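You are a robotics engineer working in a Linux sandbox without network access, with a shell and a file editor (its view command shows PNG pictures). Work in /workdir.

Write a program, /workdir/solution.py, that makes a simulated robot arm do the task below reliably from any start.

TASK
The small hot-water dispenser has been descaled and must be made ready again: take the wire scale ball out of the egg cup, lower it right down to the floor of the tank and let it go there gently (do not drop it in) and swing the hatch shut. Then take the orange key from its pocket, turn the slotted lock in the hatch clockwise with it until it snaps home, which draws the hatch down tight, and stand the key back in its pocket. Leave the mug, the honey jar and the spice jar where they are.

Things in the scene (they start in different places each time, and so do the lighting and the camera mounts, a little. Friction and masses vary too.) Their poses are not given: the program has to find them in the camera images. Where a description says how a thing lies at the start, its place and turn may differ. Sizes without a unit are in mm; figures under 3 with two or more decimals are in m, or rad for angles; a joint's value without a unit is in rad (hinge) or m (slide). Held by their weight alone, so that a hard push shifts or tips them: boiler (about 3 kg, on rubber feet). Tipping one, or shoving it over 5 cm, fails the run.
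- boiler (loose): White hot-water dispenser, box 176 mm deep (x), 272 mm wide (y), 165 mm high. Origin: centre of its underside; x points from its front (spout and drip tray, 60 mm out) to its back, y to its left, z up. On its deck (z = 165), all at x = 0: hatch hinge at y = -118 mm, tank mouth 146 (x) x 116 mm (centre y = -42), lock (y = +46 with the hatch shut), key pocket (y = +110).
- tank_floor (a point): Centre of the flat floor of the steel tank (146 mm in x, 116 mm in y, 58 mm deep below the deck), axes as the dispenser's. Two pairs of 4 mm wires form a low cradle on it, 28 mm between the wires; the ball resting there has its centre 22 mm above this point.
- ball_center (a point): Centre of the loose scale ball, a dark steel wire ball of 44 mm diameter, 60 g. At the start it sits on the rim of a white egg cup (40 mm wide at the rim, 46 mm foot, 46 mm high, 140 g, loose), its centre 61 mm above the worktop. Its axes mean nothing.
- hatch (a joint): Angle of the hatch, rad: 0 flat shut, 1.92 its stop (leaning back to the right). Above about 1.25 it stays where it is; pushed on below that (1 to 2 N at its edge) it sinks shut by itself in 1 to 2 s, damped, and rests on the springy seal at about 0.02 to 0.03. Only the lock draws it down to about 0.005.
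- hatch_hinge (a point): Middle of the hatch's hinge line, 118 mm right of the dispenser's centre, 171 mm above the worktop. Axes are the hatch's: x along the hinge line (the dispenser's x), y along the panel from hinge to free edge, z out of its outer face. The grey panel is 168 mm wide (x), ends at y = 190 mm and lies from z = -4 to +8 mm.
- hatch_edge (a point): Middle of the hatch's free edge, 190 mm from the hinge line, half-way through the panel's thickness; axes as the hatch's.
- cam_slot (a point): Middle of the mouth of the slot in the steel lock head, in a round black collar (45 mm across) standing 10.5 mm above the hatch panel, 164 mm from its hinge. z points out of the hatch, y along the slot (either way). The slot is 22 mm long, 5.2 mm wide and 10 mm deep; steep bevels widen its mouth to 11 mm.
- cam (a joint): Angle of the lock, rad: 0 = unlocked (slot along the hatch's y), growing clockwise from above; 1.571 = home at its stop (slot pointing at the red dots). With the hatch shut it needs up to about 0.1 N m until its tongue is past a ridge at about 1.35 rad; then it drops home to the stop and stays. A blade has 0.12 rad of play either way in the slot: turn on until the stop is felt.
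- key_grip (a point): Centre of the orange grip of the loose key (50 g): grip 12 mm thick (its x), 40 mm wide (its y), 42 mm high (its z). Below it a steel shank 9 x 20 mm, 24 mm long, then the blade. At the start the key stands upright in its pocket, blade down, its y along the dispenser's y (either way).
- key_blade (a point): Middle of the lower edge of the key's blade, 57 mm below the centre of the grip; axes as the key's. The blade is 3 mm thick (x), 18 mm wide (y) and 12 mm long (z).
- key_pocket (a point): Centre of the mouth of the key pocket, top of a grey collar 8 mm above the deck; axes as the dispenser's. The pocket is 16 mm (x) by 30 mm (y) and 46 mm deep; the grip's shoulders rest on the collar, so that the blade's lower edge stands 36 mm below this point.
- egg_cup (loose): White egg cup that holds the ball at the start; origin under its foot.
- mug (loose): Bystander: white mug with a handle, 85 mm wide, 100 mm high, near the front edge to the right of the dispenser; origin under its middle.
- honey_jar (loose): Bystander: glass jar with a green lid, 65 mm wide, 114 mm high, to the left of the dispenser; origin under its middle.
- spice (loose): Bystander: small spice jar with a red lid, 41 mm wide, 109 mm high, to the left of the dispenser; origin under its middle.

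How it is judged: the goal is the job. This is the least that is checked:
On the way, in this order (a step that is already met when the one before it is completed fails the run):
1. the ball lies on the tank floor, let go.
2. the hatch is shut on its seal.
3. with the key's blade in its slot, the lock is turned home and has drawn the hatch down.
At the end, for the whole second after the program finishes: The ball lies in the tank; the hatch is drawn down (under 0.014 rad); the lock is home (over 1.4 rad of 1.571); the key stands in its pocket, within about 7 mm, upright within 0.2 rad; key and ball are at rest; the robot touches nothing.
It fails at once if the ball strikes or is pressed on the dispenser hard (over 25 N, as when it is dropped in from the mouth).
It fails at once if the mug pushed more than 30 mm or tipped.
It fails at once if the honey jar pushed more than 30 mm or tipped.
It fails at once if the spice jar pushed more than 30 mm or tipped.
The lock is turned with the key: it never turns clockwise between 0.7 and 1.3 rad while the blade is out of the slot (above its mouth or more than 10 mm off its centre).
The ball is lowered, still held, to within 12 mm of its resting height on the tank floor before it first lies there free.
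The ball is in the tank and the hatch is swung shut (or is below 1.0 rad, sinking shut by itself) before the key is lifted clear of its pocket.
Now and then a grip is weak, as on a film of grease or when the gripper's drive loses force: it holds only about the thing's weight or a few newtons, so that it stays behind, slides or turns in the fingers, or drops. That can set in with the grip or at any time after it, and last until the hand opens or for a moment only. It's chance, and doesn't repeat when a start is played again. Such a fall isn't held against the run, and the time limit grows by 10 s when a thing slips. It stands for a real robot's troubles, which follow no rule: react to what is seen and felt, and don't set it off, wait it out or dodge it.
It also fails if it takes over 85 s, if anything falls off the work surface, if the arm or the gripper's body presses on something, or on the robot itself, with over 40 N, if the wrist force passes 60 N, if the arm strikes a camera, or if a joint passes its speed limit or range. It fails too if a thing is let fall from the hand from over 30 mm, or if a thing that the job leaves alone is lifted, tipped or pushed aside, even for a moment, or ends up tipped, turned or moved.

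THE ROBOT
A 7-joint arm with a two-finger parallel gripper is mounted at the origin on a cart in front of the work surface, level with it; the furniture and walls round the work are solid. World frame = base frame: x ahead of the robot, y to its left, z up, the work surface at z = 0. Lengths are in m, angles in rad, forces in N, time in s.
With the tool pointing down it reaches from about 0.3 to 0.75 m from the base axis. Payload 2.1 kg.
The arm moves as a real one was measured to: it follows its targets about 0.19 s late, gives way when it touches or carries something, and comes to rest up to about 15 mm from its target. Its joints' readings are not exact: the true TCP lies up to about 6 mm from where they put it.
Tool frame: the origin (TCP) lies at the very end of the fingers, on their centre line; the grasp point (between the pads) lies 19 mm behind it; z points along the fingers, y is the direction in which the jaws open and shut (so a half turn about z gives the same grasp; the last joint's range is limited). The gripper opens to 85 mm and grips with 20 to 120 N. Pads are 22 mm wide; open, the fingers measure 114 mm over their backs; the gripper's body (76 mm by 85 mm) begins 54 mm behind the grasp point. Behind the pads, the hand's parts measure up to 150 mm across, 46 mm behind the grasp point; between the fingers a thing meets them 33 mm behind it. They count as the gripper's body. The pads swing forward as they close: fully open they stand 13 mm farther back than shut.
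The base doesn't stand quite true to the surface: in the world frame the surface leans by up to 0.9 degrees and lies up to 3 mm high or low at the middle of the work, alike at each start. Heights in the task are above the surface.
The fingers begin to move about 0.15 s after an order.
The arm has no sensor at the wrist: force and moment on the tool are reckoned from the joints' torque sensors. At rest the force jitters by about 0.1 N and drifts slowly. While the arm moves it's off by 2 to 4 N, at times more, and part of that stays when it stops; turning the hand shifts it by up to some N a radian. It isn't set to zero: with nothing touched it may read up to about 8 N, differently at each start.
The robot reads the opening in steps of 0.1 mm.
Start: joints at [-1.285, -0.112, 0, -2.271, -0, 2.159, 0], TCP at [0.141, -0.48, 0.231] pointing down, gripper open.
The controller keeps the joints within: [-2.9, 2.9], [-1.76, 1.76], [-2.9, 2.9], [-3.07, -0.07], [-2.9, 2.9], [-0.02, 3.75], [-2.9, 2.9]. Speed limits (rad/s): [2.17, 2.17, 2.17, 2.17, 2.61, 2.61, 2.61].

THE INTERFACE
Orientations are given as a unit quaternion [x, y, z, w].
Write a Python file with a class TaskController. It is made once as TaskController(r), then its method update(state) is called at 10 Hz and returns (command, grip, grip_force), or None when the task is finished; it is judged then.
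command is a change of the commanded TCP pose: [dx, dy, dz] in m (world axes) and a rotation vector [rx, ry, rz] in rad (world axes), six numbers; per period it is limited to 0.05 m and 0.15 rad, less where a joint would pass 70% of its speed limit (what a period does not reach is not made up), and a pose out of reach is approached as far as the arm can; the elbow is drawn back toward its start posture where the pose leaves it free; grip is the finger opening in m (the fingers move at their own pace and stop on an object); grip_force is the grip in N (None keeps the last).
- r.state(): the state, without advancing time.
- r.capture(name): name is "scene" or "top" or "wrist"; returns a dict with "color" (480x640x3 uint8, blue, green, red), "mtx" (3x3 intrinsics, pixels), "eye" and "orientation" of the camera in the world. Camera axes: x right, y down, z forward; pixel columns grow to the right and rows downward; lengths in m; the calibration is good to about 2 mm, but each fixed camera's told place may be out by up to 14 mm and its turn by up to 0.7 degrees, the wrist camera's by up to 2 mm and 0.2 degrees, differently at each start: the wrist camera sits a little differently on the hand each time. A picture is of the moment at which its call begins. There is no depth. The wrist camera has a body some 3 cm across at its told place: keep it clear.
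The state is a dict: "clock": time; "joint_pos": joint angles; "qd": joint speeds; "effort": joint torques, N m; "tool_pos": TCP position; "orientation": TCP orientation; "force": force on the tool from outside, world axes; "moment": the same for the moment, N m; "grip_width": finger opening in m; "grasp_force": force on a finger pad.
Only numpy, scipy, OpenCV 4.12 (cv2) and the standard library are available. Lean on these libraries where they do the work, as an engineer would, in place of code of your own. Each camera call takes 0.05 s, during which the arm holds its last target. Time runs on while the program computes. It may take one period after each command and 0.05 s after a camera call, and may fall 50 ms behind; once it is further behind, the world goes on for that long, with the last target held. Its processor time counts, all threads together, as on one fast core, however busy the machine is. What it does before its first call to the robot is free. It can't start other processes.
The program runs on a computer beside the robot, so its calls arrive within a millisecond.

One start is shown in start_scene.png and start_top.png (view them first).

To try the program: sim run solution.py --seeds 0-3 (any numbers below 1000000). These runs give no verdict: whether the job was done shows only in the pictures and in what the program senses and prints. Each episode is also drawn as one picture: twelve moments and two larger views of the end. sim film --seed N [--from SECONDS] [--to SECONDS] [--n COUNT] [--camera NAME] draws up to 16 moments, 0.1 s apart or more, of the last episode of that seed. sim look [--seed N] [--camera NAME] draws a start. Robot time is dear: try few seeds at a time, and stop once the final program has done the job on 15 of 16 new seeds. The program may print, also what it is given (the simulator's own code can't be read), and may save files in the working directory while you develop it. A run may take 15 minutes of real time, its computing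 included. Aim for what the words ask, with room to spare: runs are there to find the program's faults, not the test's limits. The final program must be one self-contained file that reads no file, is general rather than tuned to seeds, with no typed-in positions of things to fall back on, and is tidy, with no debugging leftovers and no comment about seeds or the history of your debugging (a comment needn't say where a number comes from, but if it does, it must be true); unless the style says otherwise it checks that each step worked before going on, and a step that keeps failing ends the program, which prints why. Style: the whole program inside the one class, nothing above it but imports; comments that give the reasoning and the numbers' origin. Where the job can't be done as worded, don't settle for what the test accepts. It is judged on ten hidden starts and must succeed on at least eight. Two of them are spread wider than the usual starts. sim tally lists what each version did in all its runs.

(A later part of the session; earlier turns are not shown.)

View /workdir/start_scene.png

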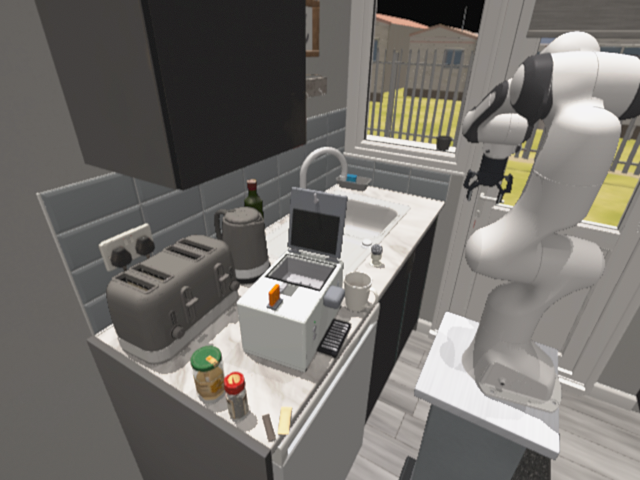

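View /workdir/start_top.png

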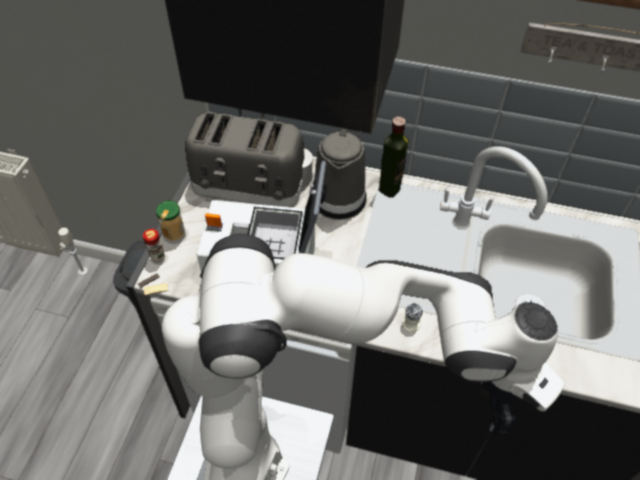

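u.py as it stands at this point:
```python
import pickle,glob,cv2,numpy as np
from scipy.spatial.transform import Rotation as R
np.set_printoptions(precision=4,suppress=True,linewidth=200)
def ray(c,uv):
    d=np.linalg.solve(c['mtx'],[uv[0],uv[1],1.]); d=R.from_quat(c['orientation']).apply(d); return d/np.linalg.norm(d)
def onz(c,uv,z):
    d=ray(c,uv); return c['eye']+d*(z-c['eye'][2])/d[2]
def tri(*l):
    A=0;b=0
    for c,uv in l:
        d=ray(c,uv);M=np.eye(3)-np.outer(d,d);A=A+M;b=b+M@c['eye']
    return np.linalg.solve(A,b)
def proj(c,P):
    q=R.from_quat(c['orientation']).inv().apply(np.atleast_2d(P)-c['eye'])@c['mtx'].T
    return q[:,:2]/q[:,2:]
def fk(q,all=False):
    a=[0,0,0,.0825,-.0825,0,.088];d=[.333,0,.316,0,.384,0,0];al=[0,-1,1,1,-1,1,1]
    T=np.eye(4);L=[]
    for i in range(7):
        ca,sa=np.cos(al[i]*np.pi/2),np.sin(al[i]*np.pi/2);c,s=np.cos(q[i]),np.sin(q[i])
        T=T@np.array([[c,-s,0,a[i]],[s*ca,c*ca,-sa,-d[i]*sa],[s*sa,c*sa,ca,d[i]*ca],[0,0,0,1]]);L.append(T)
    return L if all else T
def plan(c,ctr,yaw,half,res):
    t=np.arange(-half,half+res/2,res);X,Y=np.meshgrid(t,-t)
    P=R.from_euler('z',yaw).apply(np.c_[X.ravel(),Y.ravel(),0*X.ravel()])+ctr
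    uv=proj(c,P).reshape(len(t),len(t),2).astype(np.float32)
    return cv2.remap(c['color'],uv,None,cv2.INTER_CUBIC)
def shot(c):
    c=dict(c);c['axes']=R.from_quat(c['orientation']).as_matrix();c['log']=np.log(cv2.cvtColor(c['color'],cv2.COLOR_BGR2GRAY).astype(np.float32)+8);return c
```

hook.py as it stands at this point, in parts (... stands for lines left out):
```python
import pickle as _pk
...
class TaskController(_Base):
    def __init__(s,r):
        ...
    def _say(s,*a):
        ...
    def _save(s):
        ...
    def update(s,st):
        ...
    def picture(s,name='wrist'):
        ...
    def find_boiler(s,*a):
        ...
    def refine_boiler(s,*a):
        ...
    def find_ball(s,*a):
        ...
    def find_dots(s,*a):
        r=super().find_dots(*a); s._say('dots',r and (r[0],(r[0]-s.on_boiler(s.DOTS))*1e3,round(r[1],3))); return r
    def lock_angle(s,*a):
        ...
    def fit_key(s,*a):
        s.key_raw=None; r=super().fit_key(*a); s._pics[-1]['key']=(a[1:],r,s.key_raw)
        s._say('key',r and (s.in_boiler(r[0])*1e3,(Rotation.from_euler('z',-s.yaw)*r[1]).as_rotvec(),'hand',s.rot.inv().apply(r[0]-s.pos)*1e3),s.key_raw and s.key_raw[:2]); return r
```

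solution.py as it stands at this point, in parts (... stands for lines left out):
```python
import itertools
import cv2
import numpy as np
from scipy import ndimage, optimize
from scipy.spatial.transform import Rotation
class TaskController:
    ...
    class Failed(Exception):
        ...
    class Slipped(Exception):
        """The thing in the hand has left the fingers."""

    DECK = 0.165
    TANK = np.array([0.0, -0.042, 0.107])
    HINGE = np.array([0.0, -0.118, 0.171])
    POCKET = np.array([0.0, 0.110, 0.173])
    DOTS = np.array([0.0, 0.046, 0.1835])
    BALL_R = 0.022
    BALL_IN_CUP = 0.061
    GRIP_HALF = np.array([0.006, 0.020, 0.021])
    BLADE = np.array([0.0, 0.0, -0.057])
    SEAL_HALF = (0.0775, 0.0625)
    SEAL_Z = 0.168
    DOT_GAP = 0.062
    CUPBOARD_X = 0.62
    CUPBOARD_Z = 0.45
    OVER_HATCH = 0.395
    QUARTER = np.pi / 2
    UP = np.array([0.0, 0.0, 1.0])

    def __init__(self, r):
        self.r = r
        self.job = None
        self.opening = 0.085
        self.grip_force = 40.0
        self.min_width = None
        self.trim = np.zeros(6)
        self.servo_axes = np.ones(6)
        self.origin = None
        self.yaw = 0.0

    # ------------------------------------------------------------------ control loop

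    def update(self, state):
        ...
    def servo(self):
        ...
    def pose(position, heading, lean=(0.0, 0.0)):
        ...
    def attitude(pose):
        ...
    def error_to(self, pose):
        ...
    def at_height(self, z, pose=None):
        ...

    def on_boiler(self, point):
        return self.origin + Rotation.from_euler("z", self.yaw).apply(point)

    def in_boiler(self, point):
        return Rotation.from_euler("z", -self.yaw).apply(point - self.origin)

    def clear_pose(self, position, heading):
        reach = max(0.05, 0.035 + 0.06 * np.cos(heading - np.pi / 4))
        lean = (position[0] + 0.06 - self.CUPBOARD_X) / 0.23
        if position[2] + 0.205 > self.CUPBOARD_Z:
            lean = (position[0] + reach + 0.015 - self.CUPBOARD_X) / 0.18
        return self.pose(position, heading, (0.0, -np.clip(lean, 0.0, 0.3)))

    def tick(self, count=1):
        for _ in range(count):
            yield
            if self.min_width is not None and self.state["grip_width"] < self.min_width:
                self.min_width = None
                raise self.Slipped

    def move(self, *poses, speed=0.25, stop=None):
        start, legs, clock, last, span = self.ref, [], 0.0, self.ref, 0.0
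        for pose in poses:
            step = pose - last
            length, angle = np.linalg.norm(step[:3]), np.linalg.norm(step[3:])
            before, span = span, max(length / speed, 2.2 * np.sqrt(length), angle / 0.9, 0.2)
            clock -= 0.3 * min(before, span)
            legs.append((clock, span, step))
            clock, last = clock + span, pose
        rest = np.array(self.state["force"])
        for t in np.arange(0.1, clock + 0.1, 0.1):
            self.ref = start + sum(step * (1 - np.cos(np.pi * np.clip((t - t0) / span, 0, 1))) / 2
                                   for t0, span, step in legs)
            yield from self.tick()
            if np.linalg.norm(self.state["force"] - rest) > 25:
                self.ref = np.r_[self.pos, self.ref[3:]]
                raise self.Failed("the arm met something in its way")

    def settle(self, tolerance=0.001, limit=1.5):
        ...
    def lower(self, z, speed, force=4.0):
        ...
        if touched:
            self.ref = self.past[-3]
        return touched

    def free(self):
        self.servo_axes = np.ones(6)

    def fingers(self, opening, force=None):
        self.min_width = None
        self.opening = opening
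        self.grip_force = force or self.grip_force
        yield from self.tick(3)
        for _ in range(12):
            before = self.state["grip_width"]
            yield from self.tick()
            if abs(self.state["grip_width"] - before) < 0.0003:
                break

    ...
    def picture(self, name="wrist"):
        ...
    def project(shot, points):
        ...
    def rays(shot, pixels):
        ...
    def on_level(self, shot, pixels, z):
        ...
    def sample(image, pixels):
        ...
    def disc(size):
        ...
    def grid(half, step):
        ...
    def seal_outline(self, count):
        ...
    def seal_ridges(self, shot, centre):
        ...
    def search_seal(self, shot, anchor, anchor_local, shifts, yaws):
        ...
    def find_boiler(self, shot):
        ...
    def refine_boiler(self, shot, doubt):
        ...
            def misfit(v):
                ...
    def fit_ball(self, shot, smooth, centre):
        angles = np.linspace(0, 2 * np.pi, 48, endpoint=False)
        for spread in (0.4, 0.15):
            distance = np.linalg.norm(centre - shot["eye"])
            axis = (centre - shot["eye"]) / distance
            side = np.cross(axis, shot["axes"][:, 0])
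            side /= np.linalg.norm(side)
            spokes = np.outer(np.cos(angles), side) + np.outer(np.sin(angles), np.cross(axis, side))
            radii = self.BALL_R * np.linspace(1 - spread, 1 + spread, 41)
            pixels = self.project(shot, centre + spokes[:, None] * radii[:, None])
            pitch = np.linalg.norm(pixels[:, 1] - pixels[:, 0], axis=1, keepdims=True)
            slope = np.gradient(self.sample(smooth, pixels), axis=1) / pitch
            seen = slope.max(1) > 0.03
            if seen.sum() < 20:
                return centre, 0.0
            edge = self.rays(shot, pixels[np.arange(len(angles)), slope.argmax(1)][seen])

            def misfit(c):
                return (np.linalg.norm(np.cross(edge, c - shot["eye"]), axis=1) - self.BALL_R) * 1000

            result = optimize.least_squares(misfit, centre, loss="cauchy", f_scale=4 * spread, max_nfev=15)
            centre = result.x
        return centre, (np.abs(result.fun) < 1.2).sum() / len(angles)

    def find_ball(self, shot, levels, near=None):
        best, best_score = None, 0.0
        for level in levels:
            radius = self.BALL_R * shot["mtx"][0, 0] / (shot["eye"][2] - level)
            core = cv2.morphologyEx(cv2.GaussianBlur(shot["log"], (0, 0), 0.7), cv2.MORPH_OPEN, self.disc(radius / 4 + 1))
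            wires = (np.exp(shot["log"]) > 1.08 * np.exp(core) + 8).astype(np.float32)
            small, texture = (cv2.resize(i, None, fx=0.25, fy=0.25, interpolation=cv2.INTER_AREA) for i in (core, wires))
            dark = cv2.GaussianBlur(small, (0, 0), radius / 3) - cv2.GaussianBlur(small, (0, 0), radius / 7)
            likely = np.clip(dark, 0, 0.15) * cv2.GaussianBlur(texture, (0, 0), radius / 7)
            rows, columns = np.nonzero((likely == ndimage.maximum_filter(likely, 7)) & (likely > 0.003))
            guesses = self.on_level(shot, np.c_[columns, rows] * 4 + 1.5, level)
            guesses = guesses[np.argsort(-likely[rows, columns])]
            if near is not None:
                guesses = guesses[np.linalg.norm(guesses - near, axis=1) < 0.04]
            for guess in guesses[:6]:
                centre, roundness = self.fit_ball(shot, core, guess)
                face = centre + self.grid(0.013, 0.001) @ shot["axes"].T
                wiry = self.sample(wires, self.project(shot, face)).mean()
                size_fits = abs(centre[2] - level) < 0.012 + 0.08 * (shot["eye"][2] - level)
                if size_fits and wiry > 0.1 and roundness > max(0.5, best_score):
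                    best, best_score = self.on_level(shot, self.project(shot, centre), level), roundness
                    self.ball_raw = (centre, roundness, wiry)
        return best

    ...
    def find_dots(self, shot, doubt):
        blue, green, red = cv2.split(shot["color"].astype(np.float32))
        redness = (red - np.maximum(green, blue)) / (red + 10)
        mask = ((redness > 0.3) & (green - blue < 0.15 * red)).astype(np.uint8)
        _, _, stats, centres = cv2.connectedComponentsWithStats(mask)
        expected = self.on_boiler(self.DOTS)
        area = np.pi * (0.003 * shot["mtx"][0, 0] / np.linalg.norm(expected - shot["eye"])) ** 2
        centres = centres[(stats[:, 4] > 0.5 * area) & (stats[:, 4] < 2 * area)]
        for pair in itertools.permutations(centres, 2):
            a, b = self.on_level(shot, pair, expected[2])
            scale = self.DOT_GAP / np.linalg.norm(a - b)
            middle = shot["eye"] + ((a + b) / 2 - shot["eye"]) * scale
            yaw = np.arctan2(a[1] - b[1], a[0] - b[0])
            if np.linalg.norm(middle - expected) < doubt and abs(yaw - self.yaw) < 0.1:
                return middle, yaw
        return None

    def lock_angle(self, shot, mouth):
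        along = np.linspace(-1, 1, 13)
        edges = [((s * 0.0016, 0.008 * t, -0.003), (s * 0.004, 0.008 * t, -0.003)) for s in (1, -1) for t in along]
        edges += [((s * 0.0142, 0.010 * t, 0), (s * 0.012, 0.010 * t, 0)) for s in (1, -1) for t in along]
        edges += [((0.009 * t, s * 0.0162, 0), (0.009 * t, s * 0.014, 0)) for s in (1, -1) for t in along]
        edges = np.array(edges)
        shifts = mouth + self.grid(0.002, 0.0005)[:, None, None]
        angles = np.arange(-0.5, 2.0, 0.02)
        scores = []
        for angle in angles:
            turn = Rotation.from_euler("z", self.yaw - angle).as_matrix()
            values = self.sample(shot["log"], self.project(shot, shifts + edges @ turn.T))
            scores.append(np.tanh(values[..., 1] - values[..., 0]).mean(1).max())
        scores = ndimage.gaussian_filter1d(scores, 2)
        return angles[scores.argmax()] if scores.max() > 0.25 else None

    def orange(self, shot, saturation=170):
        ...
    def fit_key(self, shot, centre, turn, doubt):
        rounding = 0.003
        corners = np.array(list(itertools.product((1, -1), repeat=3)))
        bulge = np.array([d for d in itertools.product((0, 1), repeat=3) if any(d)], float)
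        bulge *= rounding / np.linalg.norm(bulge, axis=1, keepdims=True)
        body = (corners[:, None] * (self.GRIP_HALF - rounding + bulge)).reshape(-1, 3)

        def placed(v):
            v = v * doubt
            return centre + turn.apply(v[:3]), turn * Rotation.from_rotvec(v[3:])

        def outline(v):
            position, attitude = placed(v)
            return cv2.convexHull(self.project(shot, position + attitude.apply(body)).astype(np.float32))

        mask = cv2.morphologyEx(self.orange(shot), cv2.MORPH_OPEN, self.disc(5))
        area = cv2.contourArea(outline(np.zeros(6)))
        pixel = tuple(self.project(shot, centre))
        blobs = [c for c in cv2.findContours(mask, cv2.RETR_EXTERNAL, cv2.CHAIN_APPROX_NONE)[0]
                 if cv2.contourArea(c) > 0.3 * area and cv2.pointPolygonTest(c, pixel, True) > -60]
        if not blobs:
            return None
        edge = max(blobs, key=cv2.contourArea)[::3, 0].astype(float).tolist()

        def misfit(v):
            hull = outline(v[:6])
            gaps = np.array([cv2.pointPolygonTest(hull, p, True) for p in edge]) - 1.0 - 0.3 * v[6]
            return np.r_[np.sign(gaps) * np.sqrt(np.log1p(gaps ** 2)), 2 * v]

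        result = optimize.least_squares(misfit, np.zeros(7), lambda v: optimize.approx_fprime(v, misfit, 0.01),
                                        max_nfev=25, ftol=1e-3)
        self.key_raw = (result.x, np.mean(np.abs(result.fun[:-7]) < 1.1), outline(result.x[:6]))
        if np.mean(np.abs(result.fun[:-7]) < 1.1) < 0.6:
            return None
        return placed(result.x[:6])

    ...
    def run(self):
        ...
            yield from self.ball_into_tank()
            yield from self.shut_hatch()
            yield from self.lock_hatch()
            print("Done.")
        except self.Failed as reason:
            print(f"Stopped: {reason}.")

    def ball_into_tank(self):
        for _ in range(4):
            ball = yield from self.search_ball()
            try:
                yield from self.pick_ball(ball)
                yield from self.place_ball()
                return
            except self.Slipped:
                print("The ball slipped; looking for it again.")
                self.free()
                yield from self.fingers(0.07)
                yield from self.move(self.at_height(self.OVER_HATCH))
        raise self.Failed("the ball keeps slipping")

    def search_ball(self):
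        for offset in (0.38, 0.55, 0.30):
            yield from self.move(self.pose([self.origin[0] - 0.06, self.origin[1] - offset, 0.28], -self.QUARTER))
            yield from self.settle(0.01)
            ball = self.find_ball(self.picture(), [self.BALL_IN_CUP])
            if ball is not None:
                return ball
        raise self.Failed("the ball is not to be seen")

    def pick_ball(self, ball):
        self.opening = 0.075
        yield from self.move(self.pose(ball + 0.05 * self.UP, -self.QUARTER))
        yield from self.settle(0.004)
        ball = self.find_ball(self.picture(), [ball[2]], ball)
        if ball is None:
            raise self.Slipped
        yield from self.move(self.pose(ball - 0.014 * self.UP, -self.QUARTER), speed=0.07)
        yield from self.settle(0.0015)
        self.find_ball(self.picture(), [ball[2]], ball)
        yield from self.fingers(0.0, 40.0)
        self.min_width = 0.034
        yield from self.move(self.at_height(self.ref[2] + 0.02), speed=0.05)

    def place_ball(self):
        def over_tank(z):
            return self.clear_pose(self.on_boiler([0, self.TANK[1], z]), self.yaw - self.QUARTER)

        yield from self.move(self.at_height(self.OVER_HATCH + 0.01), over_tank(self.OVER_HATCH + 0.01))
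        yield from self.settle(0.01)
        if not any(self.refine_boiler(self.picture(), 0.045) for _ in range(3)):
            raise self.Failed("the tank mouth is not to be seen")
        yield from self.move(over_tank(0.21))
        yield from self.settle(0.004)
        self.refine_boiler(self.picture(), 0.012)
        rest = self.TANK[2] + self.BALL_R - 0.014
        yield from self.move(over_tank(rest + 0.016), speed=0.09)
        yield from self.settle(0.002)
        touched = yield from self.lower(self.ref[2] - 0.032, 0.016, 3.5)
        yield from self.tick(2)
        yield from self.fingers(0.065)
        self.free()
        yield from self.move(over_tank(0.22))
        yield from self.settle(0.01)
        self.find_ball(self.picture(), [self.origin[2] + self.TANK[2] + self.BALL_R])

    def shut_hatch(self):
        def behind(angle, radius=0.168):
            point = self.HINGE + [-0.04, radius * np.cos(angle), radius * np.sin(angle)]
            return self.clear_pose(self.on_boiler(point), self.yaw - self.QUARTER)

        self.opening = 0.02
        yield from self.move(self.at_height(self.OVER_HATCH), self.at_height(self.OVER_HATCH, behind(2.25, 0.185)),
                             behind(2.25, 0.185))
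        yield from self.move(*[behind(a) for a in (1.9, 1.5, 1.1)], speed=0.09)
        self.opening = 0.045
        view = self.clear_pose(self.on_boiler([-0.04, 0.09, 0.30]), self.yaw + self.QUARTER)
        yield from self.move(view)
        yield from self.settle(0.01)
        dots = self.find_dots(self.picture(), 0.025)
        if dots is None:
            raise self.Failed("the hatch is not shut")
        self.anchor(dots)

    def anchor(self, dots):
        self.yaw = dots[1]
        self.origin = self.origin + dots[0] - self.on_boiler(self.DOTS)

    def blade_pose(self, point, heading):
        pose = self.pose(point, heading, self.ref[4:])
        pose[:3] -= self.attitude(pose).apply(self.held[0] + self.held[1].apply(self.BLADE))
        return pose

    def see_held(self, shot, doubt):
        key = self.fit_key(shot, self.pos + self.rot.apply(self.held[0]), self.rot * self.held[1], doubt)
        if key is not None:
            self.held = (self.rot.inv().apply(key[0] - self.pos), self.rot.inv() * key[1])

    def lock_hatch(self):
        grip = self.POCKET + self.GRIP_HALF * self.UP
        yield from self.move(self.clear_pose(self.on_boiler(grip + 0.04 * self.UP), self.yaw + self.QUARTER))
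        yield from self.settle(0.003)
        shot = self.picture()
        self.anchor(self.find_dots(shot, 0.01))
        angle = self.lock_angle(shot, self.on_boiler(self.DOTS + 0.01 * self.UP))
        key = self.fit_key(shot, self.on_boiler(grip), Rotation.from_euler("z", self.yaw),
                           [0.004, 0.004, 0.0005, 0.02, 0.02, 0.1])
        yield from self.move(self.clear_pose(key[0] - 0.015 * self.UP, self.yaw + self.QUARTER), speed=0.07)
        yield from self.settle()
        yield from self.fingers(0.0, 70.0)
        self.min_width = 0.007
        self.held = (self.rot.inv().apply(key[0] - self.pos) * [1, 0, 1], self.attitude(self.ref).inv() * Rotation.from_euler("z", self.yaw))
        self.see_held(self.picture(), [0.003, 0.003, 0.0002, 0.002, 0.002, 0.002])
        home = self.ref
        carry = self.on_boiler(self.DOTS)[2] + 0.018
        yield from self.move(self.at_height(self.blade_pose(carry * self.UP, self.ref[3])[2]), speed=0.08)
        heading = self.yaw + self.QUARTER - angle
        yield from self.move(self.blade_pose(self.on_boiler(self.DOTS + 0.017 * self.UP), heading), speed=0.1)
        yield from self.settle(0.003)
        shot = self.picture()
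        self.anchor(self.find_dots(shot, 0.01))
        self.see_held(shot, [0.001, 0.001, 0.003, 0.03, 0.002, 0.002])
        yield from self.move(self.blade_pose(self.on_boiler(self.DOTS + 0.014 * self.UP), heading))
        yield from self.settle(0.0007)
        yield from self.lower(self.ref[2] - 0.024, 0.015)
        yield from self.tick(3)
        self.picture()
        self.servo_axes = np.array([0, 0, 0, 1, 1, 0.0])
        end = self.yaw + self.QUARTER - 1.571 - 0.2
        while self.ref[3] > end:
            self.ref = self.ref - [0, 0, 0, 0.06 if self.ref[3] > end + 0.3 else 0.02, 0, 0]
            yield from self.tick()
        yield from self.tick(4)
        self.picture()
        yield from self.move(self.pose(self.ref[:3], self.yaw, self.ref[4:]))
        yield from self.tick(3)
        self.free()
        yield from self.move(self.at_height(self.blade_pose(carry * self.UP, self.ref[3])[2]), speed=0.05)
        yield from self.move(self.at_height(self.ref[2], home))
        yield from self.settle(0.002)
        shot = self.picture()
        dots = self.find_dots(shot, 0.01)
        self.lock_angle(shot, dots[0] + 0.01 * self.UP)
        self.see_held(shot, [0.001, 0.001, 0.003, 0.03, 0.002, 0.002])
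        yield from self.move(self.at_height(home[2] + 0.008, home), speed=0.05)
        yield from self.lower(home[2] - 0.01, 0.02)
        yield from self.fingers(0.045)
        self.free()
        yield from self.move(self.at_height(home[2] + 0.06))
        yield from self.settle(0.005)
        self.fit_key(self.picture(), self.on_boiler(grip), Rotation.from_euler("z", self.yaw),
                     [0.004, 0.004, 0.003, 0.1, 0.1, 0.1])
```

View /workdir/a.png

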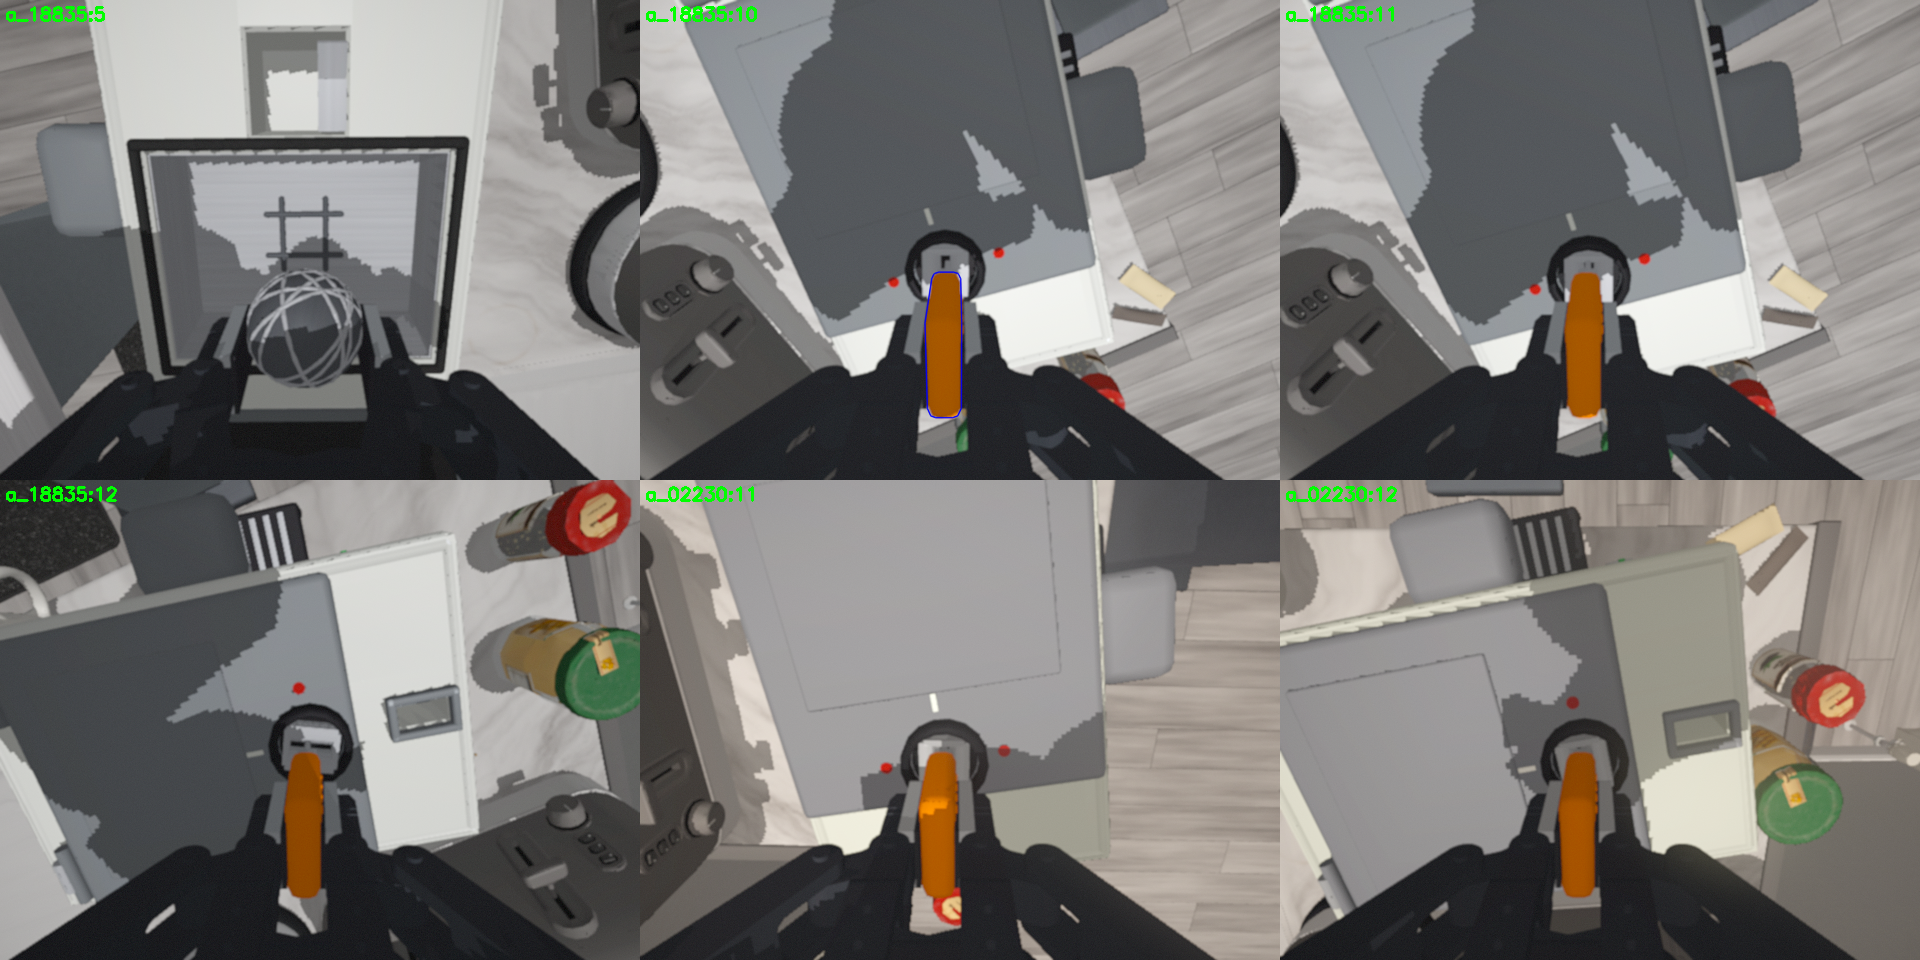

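```bash
cd /workdir; cat > t3.py <<'E'
from u import *
from scipy import ndimage,optimize
def edge(im,a,b,w=6):
    g=cv2.GaussianBlur(cv2.cvtColor(im,6).astype(float),(0,0),1);a=np.array(a,float);b=np.array(b,float);n=(b-a)[::-1]*[1,-1];n/=np.linalg.norm(n)
    t=np.linspace(0,1,80);s=np.arange(-w,w,.1);P=a+t[:,None,None]*(b-a)+s[None,:,None]*n
    v=np.abs(np.gradient(ndimage.map_coordinates(g,[P[...,1],P[...,0]],order=3),axis=1));return P[np.arange(80),v.argmax(1)]
def k1(E,K):
    def f(k):
        x=(E-K[:2,2])/K[0,0];x=x*(1+k[0]*(x**2).sum(1,keepdims=True))*K[0,0];x-=x.mean(0);n=np.linalg.svd(x)[2][1];n*=np.sign(n.sum());return x@n
    r=optimize.least_squares(f,[0.],loss='cauchy',f_scale=.3);print(r.x,np.median(abs(f([0]))),np.median(abs(r.fun)))
d=pickle.load(open('d/s0_2_929.pkl','rb'))['wrist']
k1(edge(d['color'],(603,5),(456,325)),d['mtx'])
log,pics,B,yaw=pickle.load(open('d/p1_4898.pkl','rb'))
k1(edge(pics['survey']['color'],(228,5),(233,130)),d['mtx'])
k1(edge(pics['survey']['color'],(47,150),(85,320)),d['mtx'])
log,pics,ev=pickle.load(open('d/a_02230.pkl','rb'))
k1(edge(pics[11]['color'],(105,5),(168,310)),d['mtx'])
k1(edge(pics[12]['color'],(5,156),(310,105),4),d['mtx'])
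o=[]
for n in('a_18835','a_02230'):
    log,pics,ev=pickle.load(open('d/%s.pkl'%n,'rb'))
    for k in(8,9,10):
        p=pics[k];im=cv2.resize(p['color'][215:435,275:335],None,fx=5,fy=5,interpolation=cv2.INTER_CUBIC)
        cv2.polylines(im,[((p['key'][2][2]-[275,215]+.5)*5*16).astype(np.int32)],True,(255,0,0),1,cv2.LINE_AA,4);o.append(im)
cv2.imwrite('a.png',np.hstack(o))
E
python3 t3.py
```

View /workdir/a.png

```text
[0.0102] 0.15025579402629113 0.11578771748844591
[-0.1273] 0.20661542745815983 0.19681402185540364
[-0.0059] 0.048608055614401374 0.041899565289354165
[-0.2471] 3.597830979669981 1.4003261431247827
[-0.1361] 1.734090101297686 1.1484140217342174
```

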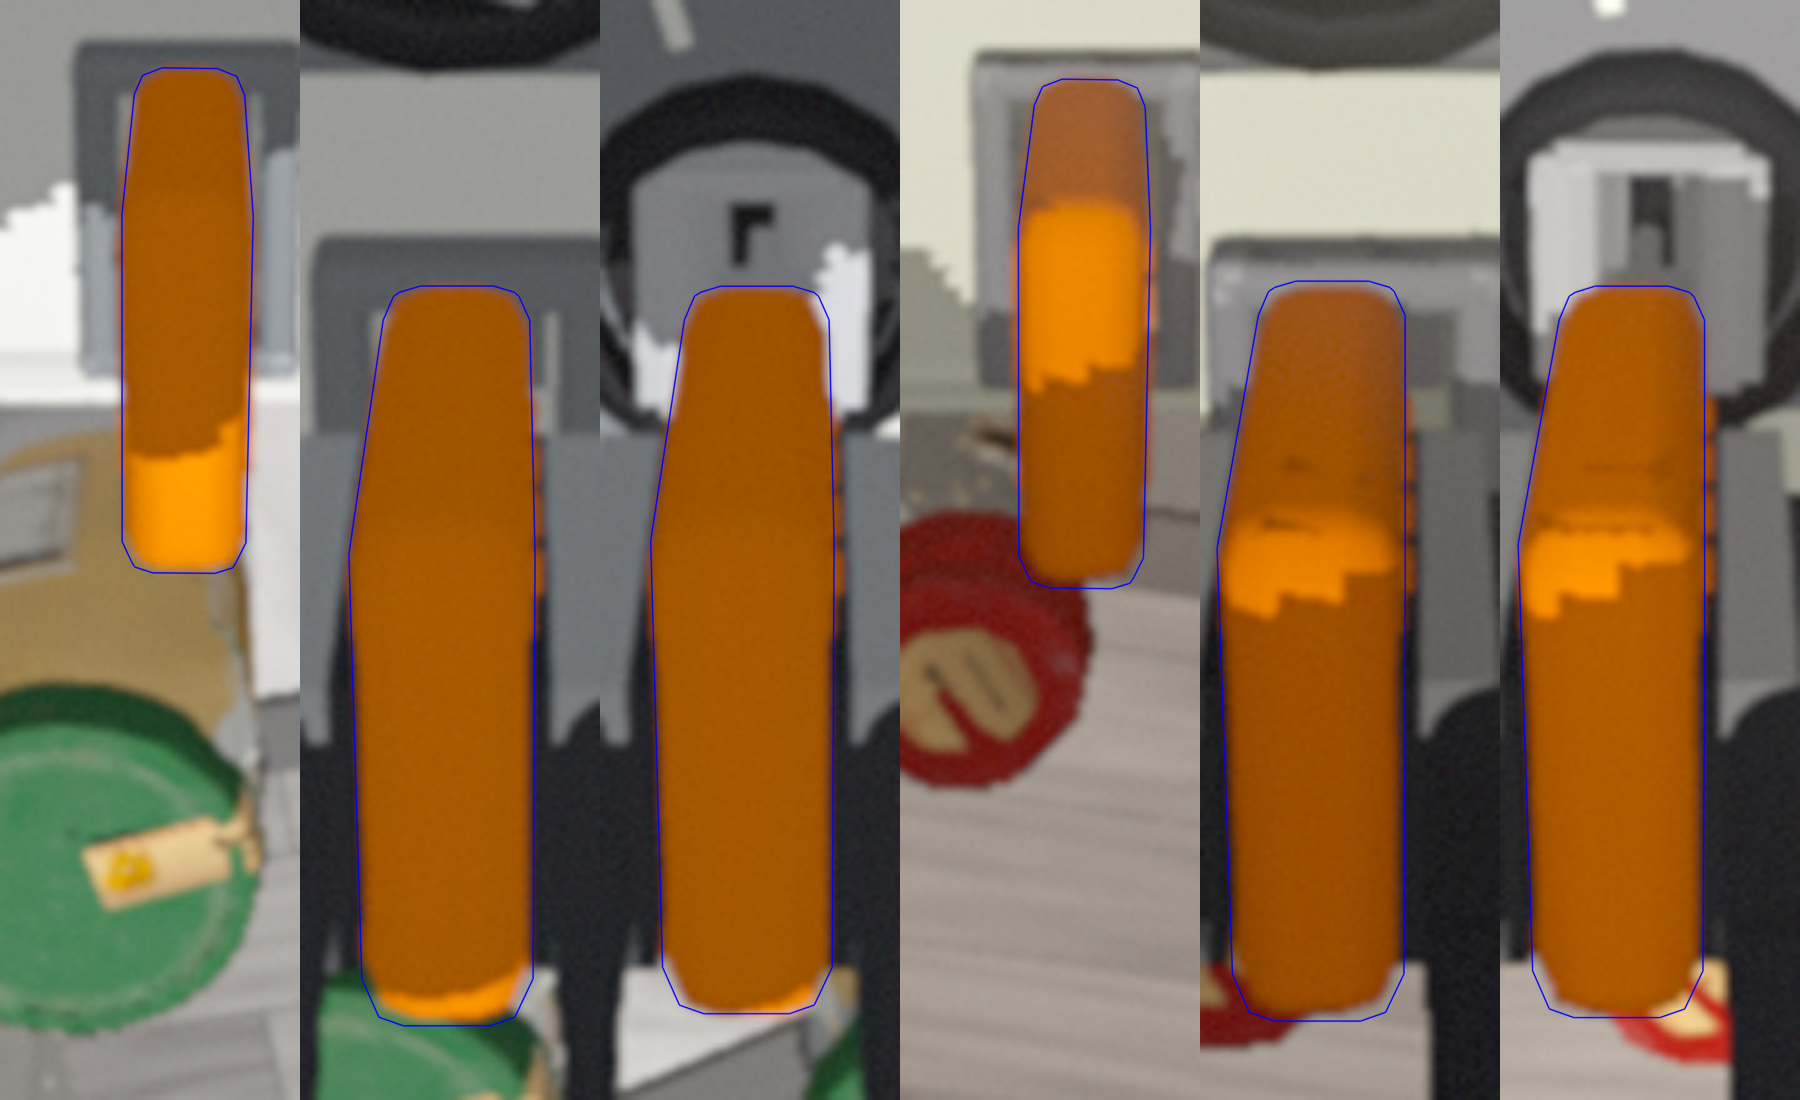

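```bash
cd /workdir; python3 - <<'E'
s=open('solution.py').read()
def rep(a,b):
    global s
    assert a in s,a
    s=s.replace(a,b)
def block(a,b,new):
    global s
    i=s.index(a);j=s.index(b,i) if b else len(s)
    s=s[:i]+new+s[j:]
rep("DOTS = np.array([0.0, 0.046, 0.1835])","DOTS = np.array([0.0, 0.046, 0.1825])\n    DRAW_DOWN = 0.0022\n    SLOT_DEPTH = 0.010\n    POCKET_DEPTH = 0.036\n    BALL_SEEN_R = 0.0213\n    BALL_BITE = 0.014\n    KEY_BITE = 0.015")
rep("    CUPBOARD_X = 0.62\n    CUPBOARD_Z = 0.45\n","""    CUPBOARD = (np.array([0.79, 0.125, 0.80]), np.array([0.17, 0.225, 0.35]))
    HAND = np.array([(0, 0, -0.115, 0.045), (-0.0825, 0, -0.143, 0.025), (0, 0, -0.2, 0.045),
                     (0.048, 0.048, -0.195, 0.022), (0, 0, -0.27, 0.048), (0, 0, -0.33, 0.048)])
""")
rep("        self.yaw = 0.0\n","        self.yaw = 0.0\n        self.hatch_open = True\n        self.locked = False\n        self.held = None\n")
block("    def clear_pose","    def tick",'''    def clearances(self, pose):
        centres = pose[:3] + self.attitude(pose).apply(self.HAND[:, :3])
        wrist = centres[-2]
        outward = np.r_[wrist[:2], 0] / np.linalg.norm(wrist[:2])
        bulge = wrist - 0.088 * outward + 0.08 * np.cross(self.UP, outward)
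        centres = np.vstack([centres, bulge, bulge - 0.05 * outward + 0.05 * self.UP])
        radii = np.r_[self.HAND[:, 3], 0.055, 0.055]
        local = self.in_boiler(centres)
        boxes = [(centres - self.CUPBOARD[0], self.CUPBOARD[1]), (local, (0.088, 0.136, self.DECK))]
        if self.hatch_open:
            on_hatch = Rotation.from_euler("x", -1.92).apply(local - self.HINGE)
            boxes.append((on_hatch - (0, 0.095, 0.002), (0.084, 0.095, 0.006)))
        gaps = []
        for points, half in boxes:
            beyond = np.abs(points) - half
            gaps.append(np.linalg.norm(np.maximum(beyond, 0), axis=1) + np.minimum(beyond.max(1), 0) - radii)
        return np.concatenate(gaps)

    def clear_pose(self, point, heading, bite=0.0, margin=0.018, most=0.6):
        def leaning(lean):
            pose = self.pose(point, heading, lean)
            pose[:3] += self.attitude(pose).apply([0, 0, bite])
            return pose

        def cost(lean):
            return np.r_[lean, 30 * np.maximum(margin - self.clearances(leaning(lean)), 0)]

        return leaning(np.clip(optimize.least_squares(cost, np.zeros(2), max_nfev=8).x, -most, most))

''')
rep("def move(self, *poses, speed=0.25, stop=None)","def move(self, *poses, speed=0.25)")
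block("    def lower","    def fingers",'''    def lower(self, distance, speed):
        self.servo_axes = np.array([1, 1, 0, 1, 1, 1.0])
        rest, bottom = self.state["force"][2], self.ref[2] - distance
        for _ in range(round(10 * distance / speed) + 4):
            self.ref = self.at_height(max(bottom, self.ref[2] - speed / 10))
            before = self.pos[2]
            yield from self.tick()
            push = self.state["force"][2] - rest
            if push > 7 or (push > 4 and before - self.pos[2] < 0.6 * speed / 10):
                self.ref = self.past[-3]
                yield from self.tick(2)
                return True
        return False

    def unload(self):
        if not self.servo_axes.all():
            self.ref = np.r_[self.pos, self.ref[3:]]
            self.past = [self.ref] * 4
            self.servo_axes = np.ones(6)

''')
rep("radii = self.BALL_R * np","radii = self.BALL_SEEN_R * np")
rep("axis=1) - self.BALL_R) * 1000","axis=1) - self.BALL_SEEN_R) * 1000")
rep('''                size_fits = abs(centre[2] - level) < 0.012 + 0.08 * (shot["eye"][2] - level)
                if size_fits and wiry > 0.1 and roundness > max(0.5, best_score):
                    best, best_score = self.on_level(shot, self.project(shot, centre), level), roundness
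                    self.ball_raw = (centre, roundness, wiry)
        return best
''','''                rest = self.ball_rest(shot, centre)
                if rest is not None and wiry > 0.1 and roundness > max(0.45, best_score):
                    best, best_score = rest, roundness
                    self.ball_raw = (centre, roundness, wiry)
        return best

    def in_tank(self, point):
        return bool(np.all(np.abs(self.in_boiler(point) - self.TANK)[:2] < (0.073, 0.058)))

    def ball_rest(self, shot, centre):
        if self.in_tank(centre):
            levels = [self.origin[2] + self.TANK[2] + self.BALL_R]
        elif np.all(np.abs(self.in_boiler(centre)[:2]) < (0.088, 0.136)):
            levels = [self.origin[2] + self.DECK + self.BALL_R]
        else:
            levels = [self.BALL_IN_CUP, self.BALL_R]
        level = min(levels, key=lambda z: abs(z - centre[2]))
        if abs(centre[2] - level) > 0.012 + 0.07 * (shot["eye"][2] - level):
            return None
        return self.on_level(shot, self.project(shot, centre), level)
''')
rep("np.linalg.norm(guesses - near, axis=1) < 0.04","np.linalg.norm(guesses - near, axis=1) < 0.06")
rep("expected = self.on_boiler(self.DOTS)","expected = self.dots()")
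rep('''                return middle, yaw
        return None
''','''                self.yaw = yaw
                self.origin = self.origin + middle - self.dots()
                return True
        return False

    def dots(self):
        return self.on_boiler(self.DOTS - self.locked * self.DRAW_DOWN * self.UP)

    def slot(self):
        return self.dots() + 0.010 * self.UP

    def pocket(self):
        return self.on_boiler(self.POCKET)
''')
rep("if np.linalg.norm(middle - expected) < doubt and","if np.all(np.abs(middle - expected) < (doubt, doubt, 0.012)) and")
rep("def lock_angle(self, shot, mouth)","def lock_angle(self, shot)")
rep("shifts = mouth + self.grid(0.002, 0.0005)","shifts = self.slot() + self.grid(0.0015, 0.0005)")
rep("rounding = 0.003","rounding = 0.005")
rep("itertools.product((0, 1), repeat=3) if any(d)","itertools.product((0, 1, 2), repeat=3) if max(d) == 2")
rep("- 1.0 - 0.3 * v[6]","- 0.8 - 0.3 * v[6]")
block("    def ball_into_tank",None,'''    def ball_into_tank(self):
        for attempt in range(4):
            ball = yield from self.search_ball(look_here=attempt > 0)
            try:
                yield from self.pick_ball(ball)
                if not self.in_tank(ball):
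                    yield from self.carry_ball()
                yield from self.set_ball_down()
                return
            except self.Slipped:
                print("The ball is not in the hand; looking for it again.")
                self.unload()
                yield from self.fingers(0.06)
                yield from self.move(self.at_height(max(self.ref[2], 0.24 if self.in_tank(self.pos) else 0.16)))
        raise self.Failed("the ball keeps slipping")

    def travel(self, goal):
        if max(self.in_boiler(pose[:3])[1] for pose in (self.ref, goal)) < -0.22:
            yield from self.move(goal)
        else:
            above = [self.clear_pose(np.r_[pose[:2], self.OVER_HATCH], pose[3]) for pose in (self.ref, goal)]
            yield from self.move(*above, goal)

    def search_ball(self, look_here):
        views = [(-0.06, -0.38, 0.28), (0.0, -0.04, self.OVER_HATCH), (0.0, -0.28, self.OVER_HATCH),
                 (-0.04, -0.58, 0.28), (-0.02, 0.2, self.OVER_HATCH)]
        for view in [None] * look_here + views:
            if view is not None:
                yield from self.travel(self.clear_pose(self.origin + view, -self.QUARTER))
            yield from self.settle(0.01)
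            ball = self.find_ball(self.picture(), [0.045, 0.15] if look_here else [self.BALL_IN_CUP])
            if ball is not None:
                return ball
        raise self.Failed("the ball is not to be seen anywhere within reach")

    def ball_grasp(self, ball):
        x, y, _ = self.in_boiler(ball)
        heading = self.yaw - self.QUARTER
        if (self.in_tank(ball) and abs(x) > 0.028) or (abs(x) > 0.088 and abs(y) < 0.136):
            heading = self.yaw
        return self.clear_pose(ball, heading, self.BALL_BITE)

    def drawn_back(self, pose, distance):
        return np.r_[pose[:3] - self.attitude(pose).apply([0, 0, distance]), pose[3:]]

    def pick_ball(self, ball):
        self.opening = 0.058 if self.in_tank(ball) else 0.075
        hover = self.drawn_back(self.ball_grasp(ball), 0.075)
        yield from (self.move if self.in_tank(ball) and self.in_tank(self.pos) else self.travel)(hover)
        for _ in range(4):
            yield from self.settle(0.004)
            before, ball = ball, self.find_ball(self.picture(), [ball[2]], ball)
            if ball is None:
                raise self.Slipped
            grasp = self.ball_grasp(ball)
            if np.linalg.norm(ball - before) < 0.008:
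                break
            yield from self.move(self.drawn_back(grasp, 0.075))
        yield from self.move(self.drawn_back(grasp, 0.04), grasp, speed=0.07)
        yield from self.settle(0.0015)
        yield from self.fingers(0.0, 40.0)
        self.min_width = 0.034
        yield from self.move(self.at_height(self.ref[2] + 0.03), speed=0.05)

    def over_tank(self, z):
        return self.clear_pose(self.on_boiler([0, self.TANK[1], z]), self.yaw - self.QUARTER, self.BALL_BITE)

    def carry_ball(self):
        yield from self.travel(self.over_tank(self.OVER_HATCH + self.BALL_BITE))
        yield from self.settle(0.01)
        if not any(self.refine_boiler(self.picture(), 0.051) for _ in range(3)):
            raise self.Failed("the tank mouth is not to be seen")
        yield from self.move(self.over_tank(0.225))
        yield from self.settle(0.004)
        self.refine_boiler(self.picture(), 0.012)

    def set_ball_down(self):
        rest = self.TANK[2] + self.BALL_R
        yield from self.move(self.over_tank(rest + 0.016), speed=0.09)
        yield from self.settle(0.002)
        for _ in range(2):
            touched = yield from self.lower(0.04, 0.016)
            if touched and self.pos[2] - self.over_tank(rest)[2] < 0.009:
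                break
        if not touched or self.pos[2] - self.over_tank(rest)[2] > 0.018:
            raise self.Failed("the tank floor was not felt where it should be")
        yield from self.fingers(0.062)
        self.unload()
        yield from self.move(self.over_tank(0.2), speed=0.12)

    def shut_hatch(self):
        def behind(angle, radius=0.168):
            point = self.HINGE + [-0.04, radius * np.cos(angle), radius * np.sin(angle)]
            return self.clear_pose(self.on_boiler(point), self.yaw - self.QUARTER)

        self.hatch_open = False
        for last in (1.1, 0.95, 0.8):
            self.opening = 0.02
            yield from self.travel(behind(2.25, 0.185))
            yield from self.move(*[behind(angle) for angle in (1.9, 1.5, last)], speed=0.09)
            self.opening = 0.045
            yield from self.move(self.deck_view())
            for _ in range(4):
                yield from self.settle(0.01)
                if self.find_dots(self.picture(), 0.03):
                    return
        raise self.Failed("the hatch does not shut")

    def deck_view(self):
        return self.clear_pose(self.on_boiler([-0.03, 0.09, 0.30]), self.yaw + self.QUARTER)

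    def lock_hatch(self):
        for _ in range(5):
            key, angle = yield from self.inspect()
            if self.locked and self.key_stands(key):
                return
            try:
                yield from self.take_key(key)
                if not self.locked:
                    if (yield from self.insert(self.slot, self.SLOT_DEPTH, angle, 0.003)):
                        yield from self.turn_lock()
                        yield from self.draw_key(self.slot, self.SLOT_DEPTH)
                    else:
                        print("The blade misses the slot; standing the key back to take it afresh.")
                if not (yield from self.insert(self.pocket, self.POCKET_DEPTH, 0.0, 0.008)):
                    raise self.Failed("the key does not go into its pocket")
                yield from self.fingers(0.045)
                self.unload()
            except self.Slipped:
                print("The key is not in the hand; looking for it again.")
                self.unload()
                yield from self.fingers(0.045)
                yield from self.move(self.at_height(max(self.ref[2], self.key_pose(self.key_home(), 0.055)[2])))
        raise self.Failed("the lock is not home with the key back in its pocket after several tries")

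    def key_home(self):
        return self.pocket() + self.GRIP_HALF * self.UP

    def key_pose(self, centre, back=0.0):
        high = self.clear_pose(centre + 0.05 * self.UP, self.yaw + self.QUARTER, margin=0.008, most=0.1)
        return self.drawn_back(np.r_[centre, high[3:]], back - self.KEY_BITE)

    def key_stands(self, key):
        return np.linalg.norm(key[0] - self.key_home()) < 0.006 and key[1].apply(self.UP)[2] > np.cos(0.15)

    def inspect(self):
        yield from self.move(self.key_pose(self.key_home(), 0.055), speed=0.1)
        for _ in range(3):
            yield from self.settle(0.003)
            shot = self.picture()
            angle = self.lock_angle(shot) if self.find_dots(shot, 0.015) else None
            if angle is None:
                continue
            self.locked = angle > 1.45
            self.find_dots(shot, 0.015)
            key = self.fit_key(shot, self.key_home(), Rotation.from_euler("z", self.yaw),
                               [0.004, 0.004, 0.001, 0.03, 0.05, 0.1])
            if key is not None:
                return key, angle
        raise self.Failed("the lock is not to be seen" if angle is None else "the key is not in its pocket")

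    def take_key(self, key):
        yield from self.move(self.key_pose(np.r_[key[0][:2], self.key_home()[2]]), speed=0.07)
        yield from self.settle()
        yield from self.grip_key(self.pocket, self.POCKET_DEPTH)
        yield from self.draw_key(self.pocket, self.POCKET_DEPTH)

    def grip_key(self, mouth, depth):
        yield from self.fingers(0.0, 70.0)
        self.min_width = 0.0095
        yield from self.tick()
        height = mouth()[2] - depth - self.BLADE[2]
        square = Rotation.from_euler("xz", [np.pi, self.QUARTER]).inv()
        key = self.fit_key(self.picture(), np.r_[self.pos[:2], height], self.rot * square,
                           [0.003, 0.003, 0.0004, 0.002, 0.002, 0.002])
        if key is None:
            raise self.Slipped
        self.held = self.in_hand(key)

    def in_hand(self, key):
        return self.rot.inv().apply(key[0] - self.pos), self.rot.inv() * key[1]

    def key_shifted(self, shot):
        centre, turn = self.pos + self.rot.apply(self.held[0]), self.rot * self.held[1]
        key = self.fit_key(shot, centre, turn, [0.0005, 0.001, 0.01, 0.01, 0.002, 0.002])
        if key is None:
            key = self.fit_key(shot, centre, turn, [0.0005, 0.01, 0.02, 0.4, 0.002, 0.002])
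        elif np.linalg.norm(key[0] - centre) < 0.003:
            return False
        if key is not None:
            self.held = self.in_hand(key)
        print("The key has shifted in the fingers.")
        return True

    def regrip(self, mouth, depth):
        yield from self.fingers(max(0.026, self.state["grip_width"] + 0.008))
        self.unload()
        centre = mouth() - depth * self.UP - self.attitude(self.ref).apply(-self.BLADE)
        yield from self.move(self.drawn_back(np.r_[centre, self.ref[3:]], -self.KEY_BITE), speed=0.05)
        yield from self.settle(0.0015)
        yield from self.grip_key(mouth, depth)

    def blade(self):
        return self.pos + self.rot.apply(self.held[0] + self.held[1].apply(self.BLADE))

    def blade_pose(self, point, heading):
        pose = self.pose(point, heading, self.ref[4:])
        pose[:3] -= self.attitude(pose).apply(self.held[0] + self.held[1].apply(self.BLADE))
        return pose

    def carry_height(self):
        return self.blade_pose(self.slot() + 0.007 * self.UP, self.ref[3])[2]

    def draw_key(self, mouth, depth):
        for _ in range(3):
            self.unload()
            seat = self.ref
            yield from self.move(self.at_height(self.carry_height()), speed=0.06)
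            yield from self.settle(0.003)
            if not self.key_shifted(self.picture()):
                return
            yield from self.lower(self.ref[2] - seat[2], 0.03)
            yield from self.regrip(mouth, depth)
        raise self.Failed("the key keeps sliding in the fingers")

    def insert(self, mouth, depth, angle, step):
        def seated():
            return mouth()[2] - self.blade()[2] > depth - 0.004

        heading = self.yaw + self.QUARTER - angle
        yield from self.move(self.at_height(self.carry_height(), self.blade_pose(mouth(), heading)), speed=0.1)
        yield from self.settle(0.003)
        shot = self.picture()
        self.find_dots(shot, 0.01)
        shifted = self.key_shifted(shot)
        for count in (0, 1, -1, 2, -2):
            if not seated():
                aim = mouth() + count * step * np.array([np.cos(heading), np.sin(heading), 0])
                yield from self.move(self.blade_pose(aim + 0.004 * self.UP, heading), speed=0.06)
                yield from self.settle(step / 4)
                yield from self.lower(depth + 0.018, 0.015 if depth < 0.02 else 0.022)
                shifted |= self.key_shifted(self.picture())
            if seated():
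                if shifted and mouth == self.slot:
                    yield from self.regrip(mouth, depth)
                return True
            print("The blade is on the rim; trying a little to one side.")
            self.unload()
            yield from self.move(self.at_height(self.blade_pose(mouth() + 0.006 * self.UP, heading)[2]))
            yield from self.settle(0.003)
        return False

    def turn_lock(self):
        for _ in range(3):
            if self.servo_axes.all():
                yield from self.lower(0.012, 0.02)
            self.servo_axes = np.array([0, 0, 0, 1, 1, 0.0])
            running = []
            while self.ref[3] > self.yaw - 0.45 and self.state["grip_width"] < 0.015:
                slow = self.ref[3] < self.yaw + 0.1
                self.ref = self.ref - [0, 0, 0, 0.025 if slow else 0.06, 0, 0]
                yield from self.tick()
                running.append(self.state["effort"][6])
                if self.ref[3] < self.yaw - 0.1 and running[-1] > np.median(running[-14:]) + 0.25:
                    break
            pried = self.state["grip_width"] >= 0.015
            if self.ref[3] < self.yaw:
                yield from self.move(self.pose(self.ref[:3], self.yaw, self.ref[4:]))
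                yield from self.tick(3)
            if not pried:
                self.locked = True
                if self.key_shifted(self.picture()):
                    yield from self.regrip(self.slot, self.SLOT_DEPTH)
                return
            print("The key turns in the fingers; gripping it afresh.")
            yield from self.regrip(self.slot, self.SLOT_DEPTH)
        raise self.Failed("the key keeps turning in the fingers")
''')
open('solution.py','w').write(s)
h=open('hook.py').read()
h=h.replace("r=super().find_dots(*a); s._say('dots',r and (r[0],(r[0]-s.on_boiler(s.DOTS))*1e3,round(r[1],3))); return r","o=s.dots(); r=super().find_dots(*a); s._say('dots',r,((s.dots()-o)*1e3).round(1),round(s.yaw,3)); return r")
h=h[:h.index("        s._say('key'")]+'''        s._say('key',*(r and ((s.in_boiler(r[0])*1e3).round(1),(Rotation.from_euler('z',-s.yaw)*r[1]).as_rotvec().round(3),'hand',(s.rot.inv().apply(r[0]-s.pos)*1e3).round(1)) or [None]),s.key_raw and '%.2f'%s.key_raw[1]); return r
    def lower(s,*a):
        r=yield from super().lower(*a); s._say('lower',r,(s.in_boiler(s.pos if s.held is None else s.blade())*1e3).round(1),'lean',s.ref[4:].round(2)); return r
'''
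open('hook.py','w').write(h)
E
cat > t4.py <<'E'
from u import *
from solution import TaskController as T
for n in('a_18835','a_02230'):
    log,pics,ev=pickle.load(open('d/%s.pkl'%n,'rb'));t=T(None)
    for k in(8,9,10,11,12,13,14):
        p=pics[k];s=shot(p);t.origin=p['origin'];t.yaw=p['yaw'];t.find_dots(s,.01);t.pos=p['st']['tool_pos'];t.rot=R.from_quat(p['st']['orientation'])
        c,r=(t.key_home(),R.from_euler('z',t.yaw)) if k in(8,14) else (t.pos+[0,0,.015],t.rot*R.from_euler("xz",[np.pi,np.pi/2]).inv())
        for d in([.003,.003,.01,.002,.002,.02],[.003,.003,.01,.3,.002,.02]):
            key=t.fit_key(s,c,r,d);print(k,(t.in_boiler(key[0])*1e3).round(1),(t.in_hand(key)[0]*1e3).round(1),'%.3f %.2f %.2f'%(t.key_raw[0][3]*d[3],t.key_raw[0][6],t.key_raw[1]),end=' | ')
        print()
E
python3 t4.py
```

```text
8 [  0.1 109.3 196.4] [-0.9 -2.5 37.7] -0.000 0.28 1.00 | 8 [  0.1 110.4 194.5] [ 0.1 -2.5 39.6] -0.049 0.15 1.00 | 
9 [  0.5 109.4 195.5] [ -0.   -0.4 -17.7] -0.000 0.22 0.96 | 9 [  0.5 109.5 195.4] [  0.1  -0.4 -17.6] -0.007 0.20 0.95 | 
10 [ -2.   44.3 258.5] [  0.9  -0.3 -16. ] 0.000 0.10 0.87 | 10 [ -2.2  44.  258.9] [  0.5  -0.4 -16.4] 0.022 0.19 0.88 | 
11 [ -1.1  42.8 249.7] [  0.7  -0.3 -16.2] 0.000 0.07 0.93 | 11 [ -1.2  42.6 249.9] [  0.5  -0.3 -16.4] 0.010 0.12 0.93 | 
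12 [  3.7  42.4 248.4] [  0.5  -0.3 -16.5] 0.000 -0.13 0.93 | 12 [  3.5  42.5 248.7] [  0.2  -0.3 -16.8] 0.016 -0.06 0.93 | 
13 [ -1.3 112.6 260.8] [  0.7  -0.3 -16.5] 0.000 0.08 0.91 | 13 [ -1.4 112.3 261.2] [  0.4  -0.4 -16.9] 0.019 0.17 0.93 | 
14 [  1.  109.7 196.4] [-0.7 -0.6 42.8] -0.000 0.17 1.00 | 14 [  1.1 110.2 195.5] [-0.2 -0.6 43.8] -0.023 0.12 1.00 | 
8 [  0.2 110.9 193.9] [ 1.2 -2.2 38.7] 0.000 -0.14 0.88 | 8 [  0.1 110.  195.5] [ 0.4 -2.2 37. ] 0.050 -0.07 0.91 | 
9 [  2.1 110.1 194.4] [  0.7   1.7 -16.4] 0.000 -0.08 0.93 | 9 [  2.  109.6 194.8] [  0.3   1.7 -16.8] 0.028 0.04 0.93 | 
10 [  0.3  46.2 259.2] [  0.6   1.7 -16.5] 0.000 0.04 0.89 | 10 [  0.2  45.9 259.5] [  0.3   1.6 -16.8] 0.015 0.06 0.88 | 
11 [ -0.4  43.4 241.5] [  0.4   1.6 -16.9] 0.000 0.10 0.92 | 11 [ -0.4  43.2 241.7] [  0.2   1.6 -17.1] 0.014 0.16 0.92 | 
12 [ -2.7  43.2 239.1] [  0.7   1.7 -16.1] 0.000 -0.03 0.93 | 12 [ -2.9  43.3 239.4] [  0.5   1.7 -16.3] 0.012 0.01 0.93 | 
13 [  1.2 111.7 261.5] [  0.7   1.7 -15.9] 0.000 -0.06 0.93 | 13 [  1.1 111.4 261.9] [  0.4   1.7 -16.3] 0.017 -0.01 0.93 | 
14 [  2.6 111.8 195.3] [ 1.4  0.9 46.2] 0.000 0.02 0.85 | 14 [  2.5 111.9 197. ] [ 1.4  0.8 44.5] 0.138 0.07 0.90 |
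```

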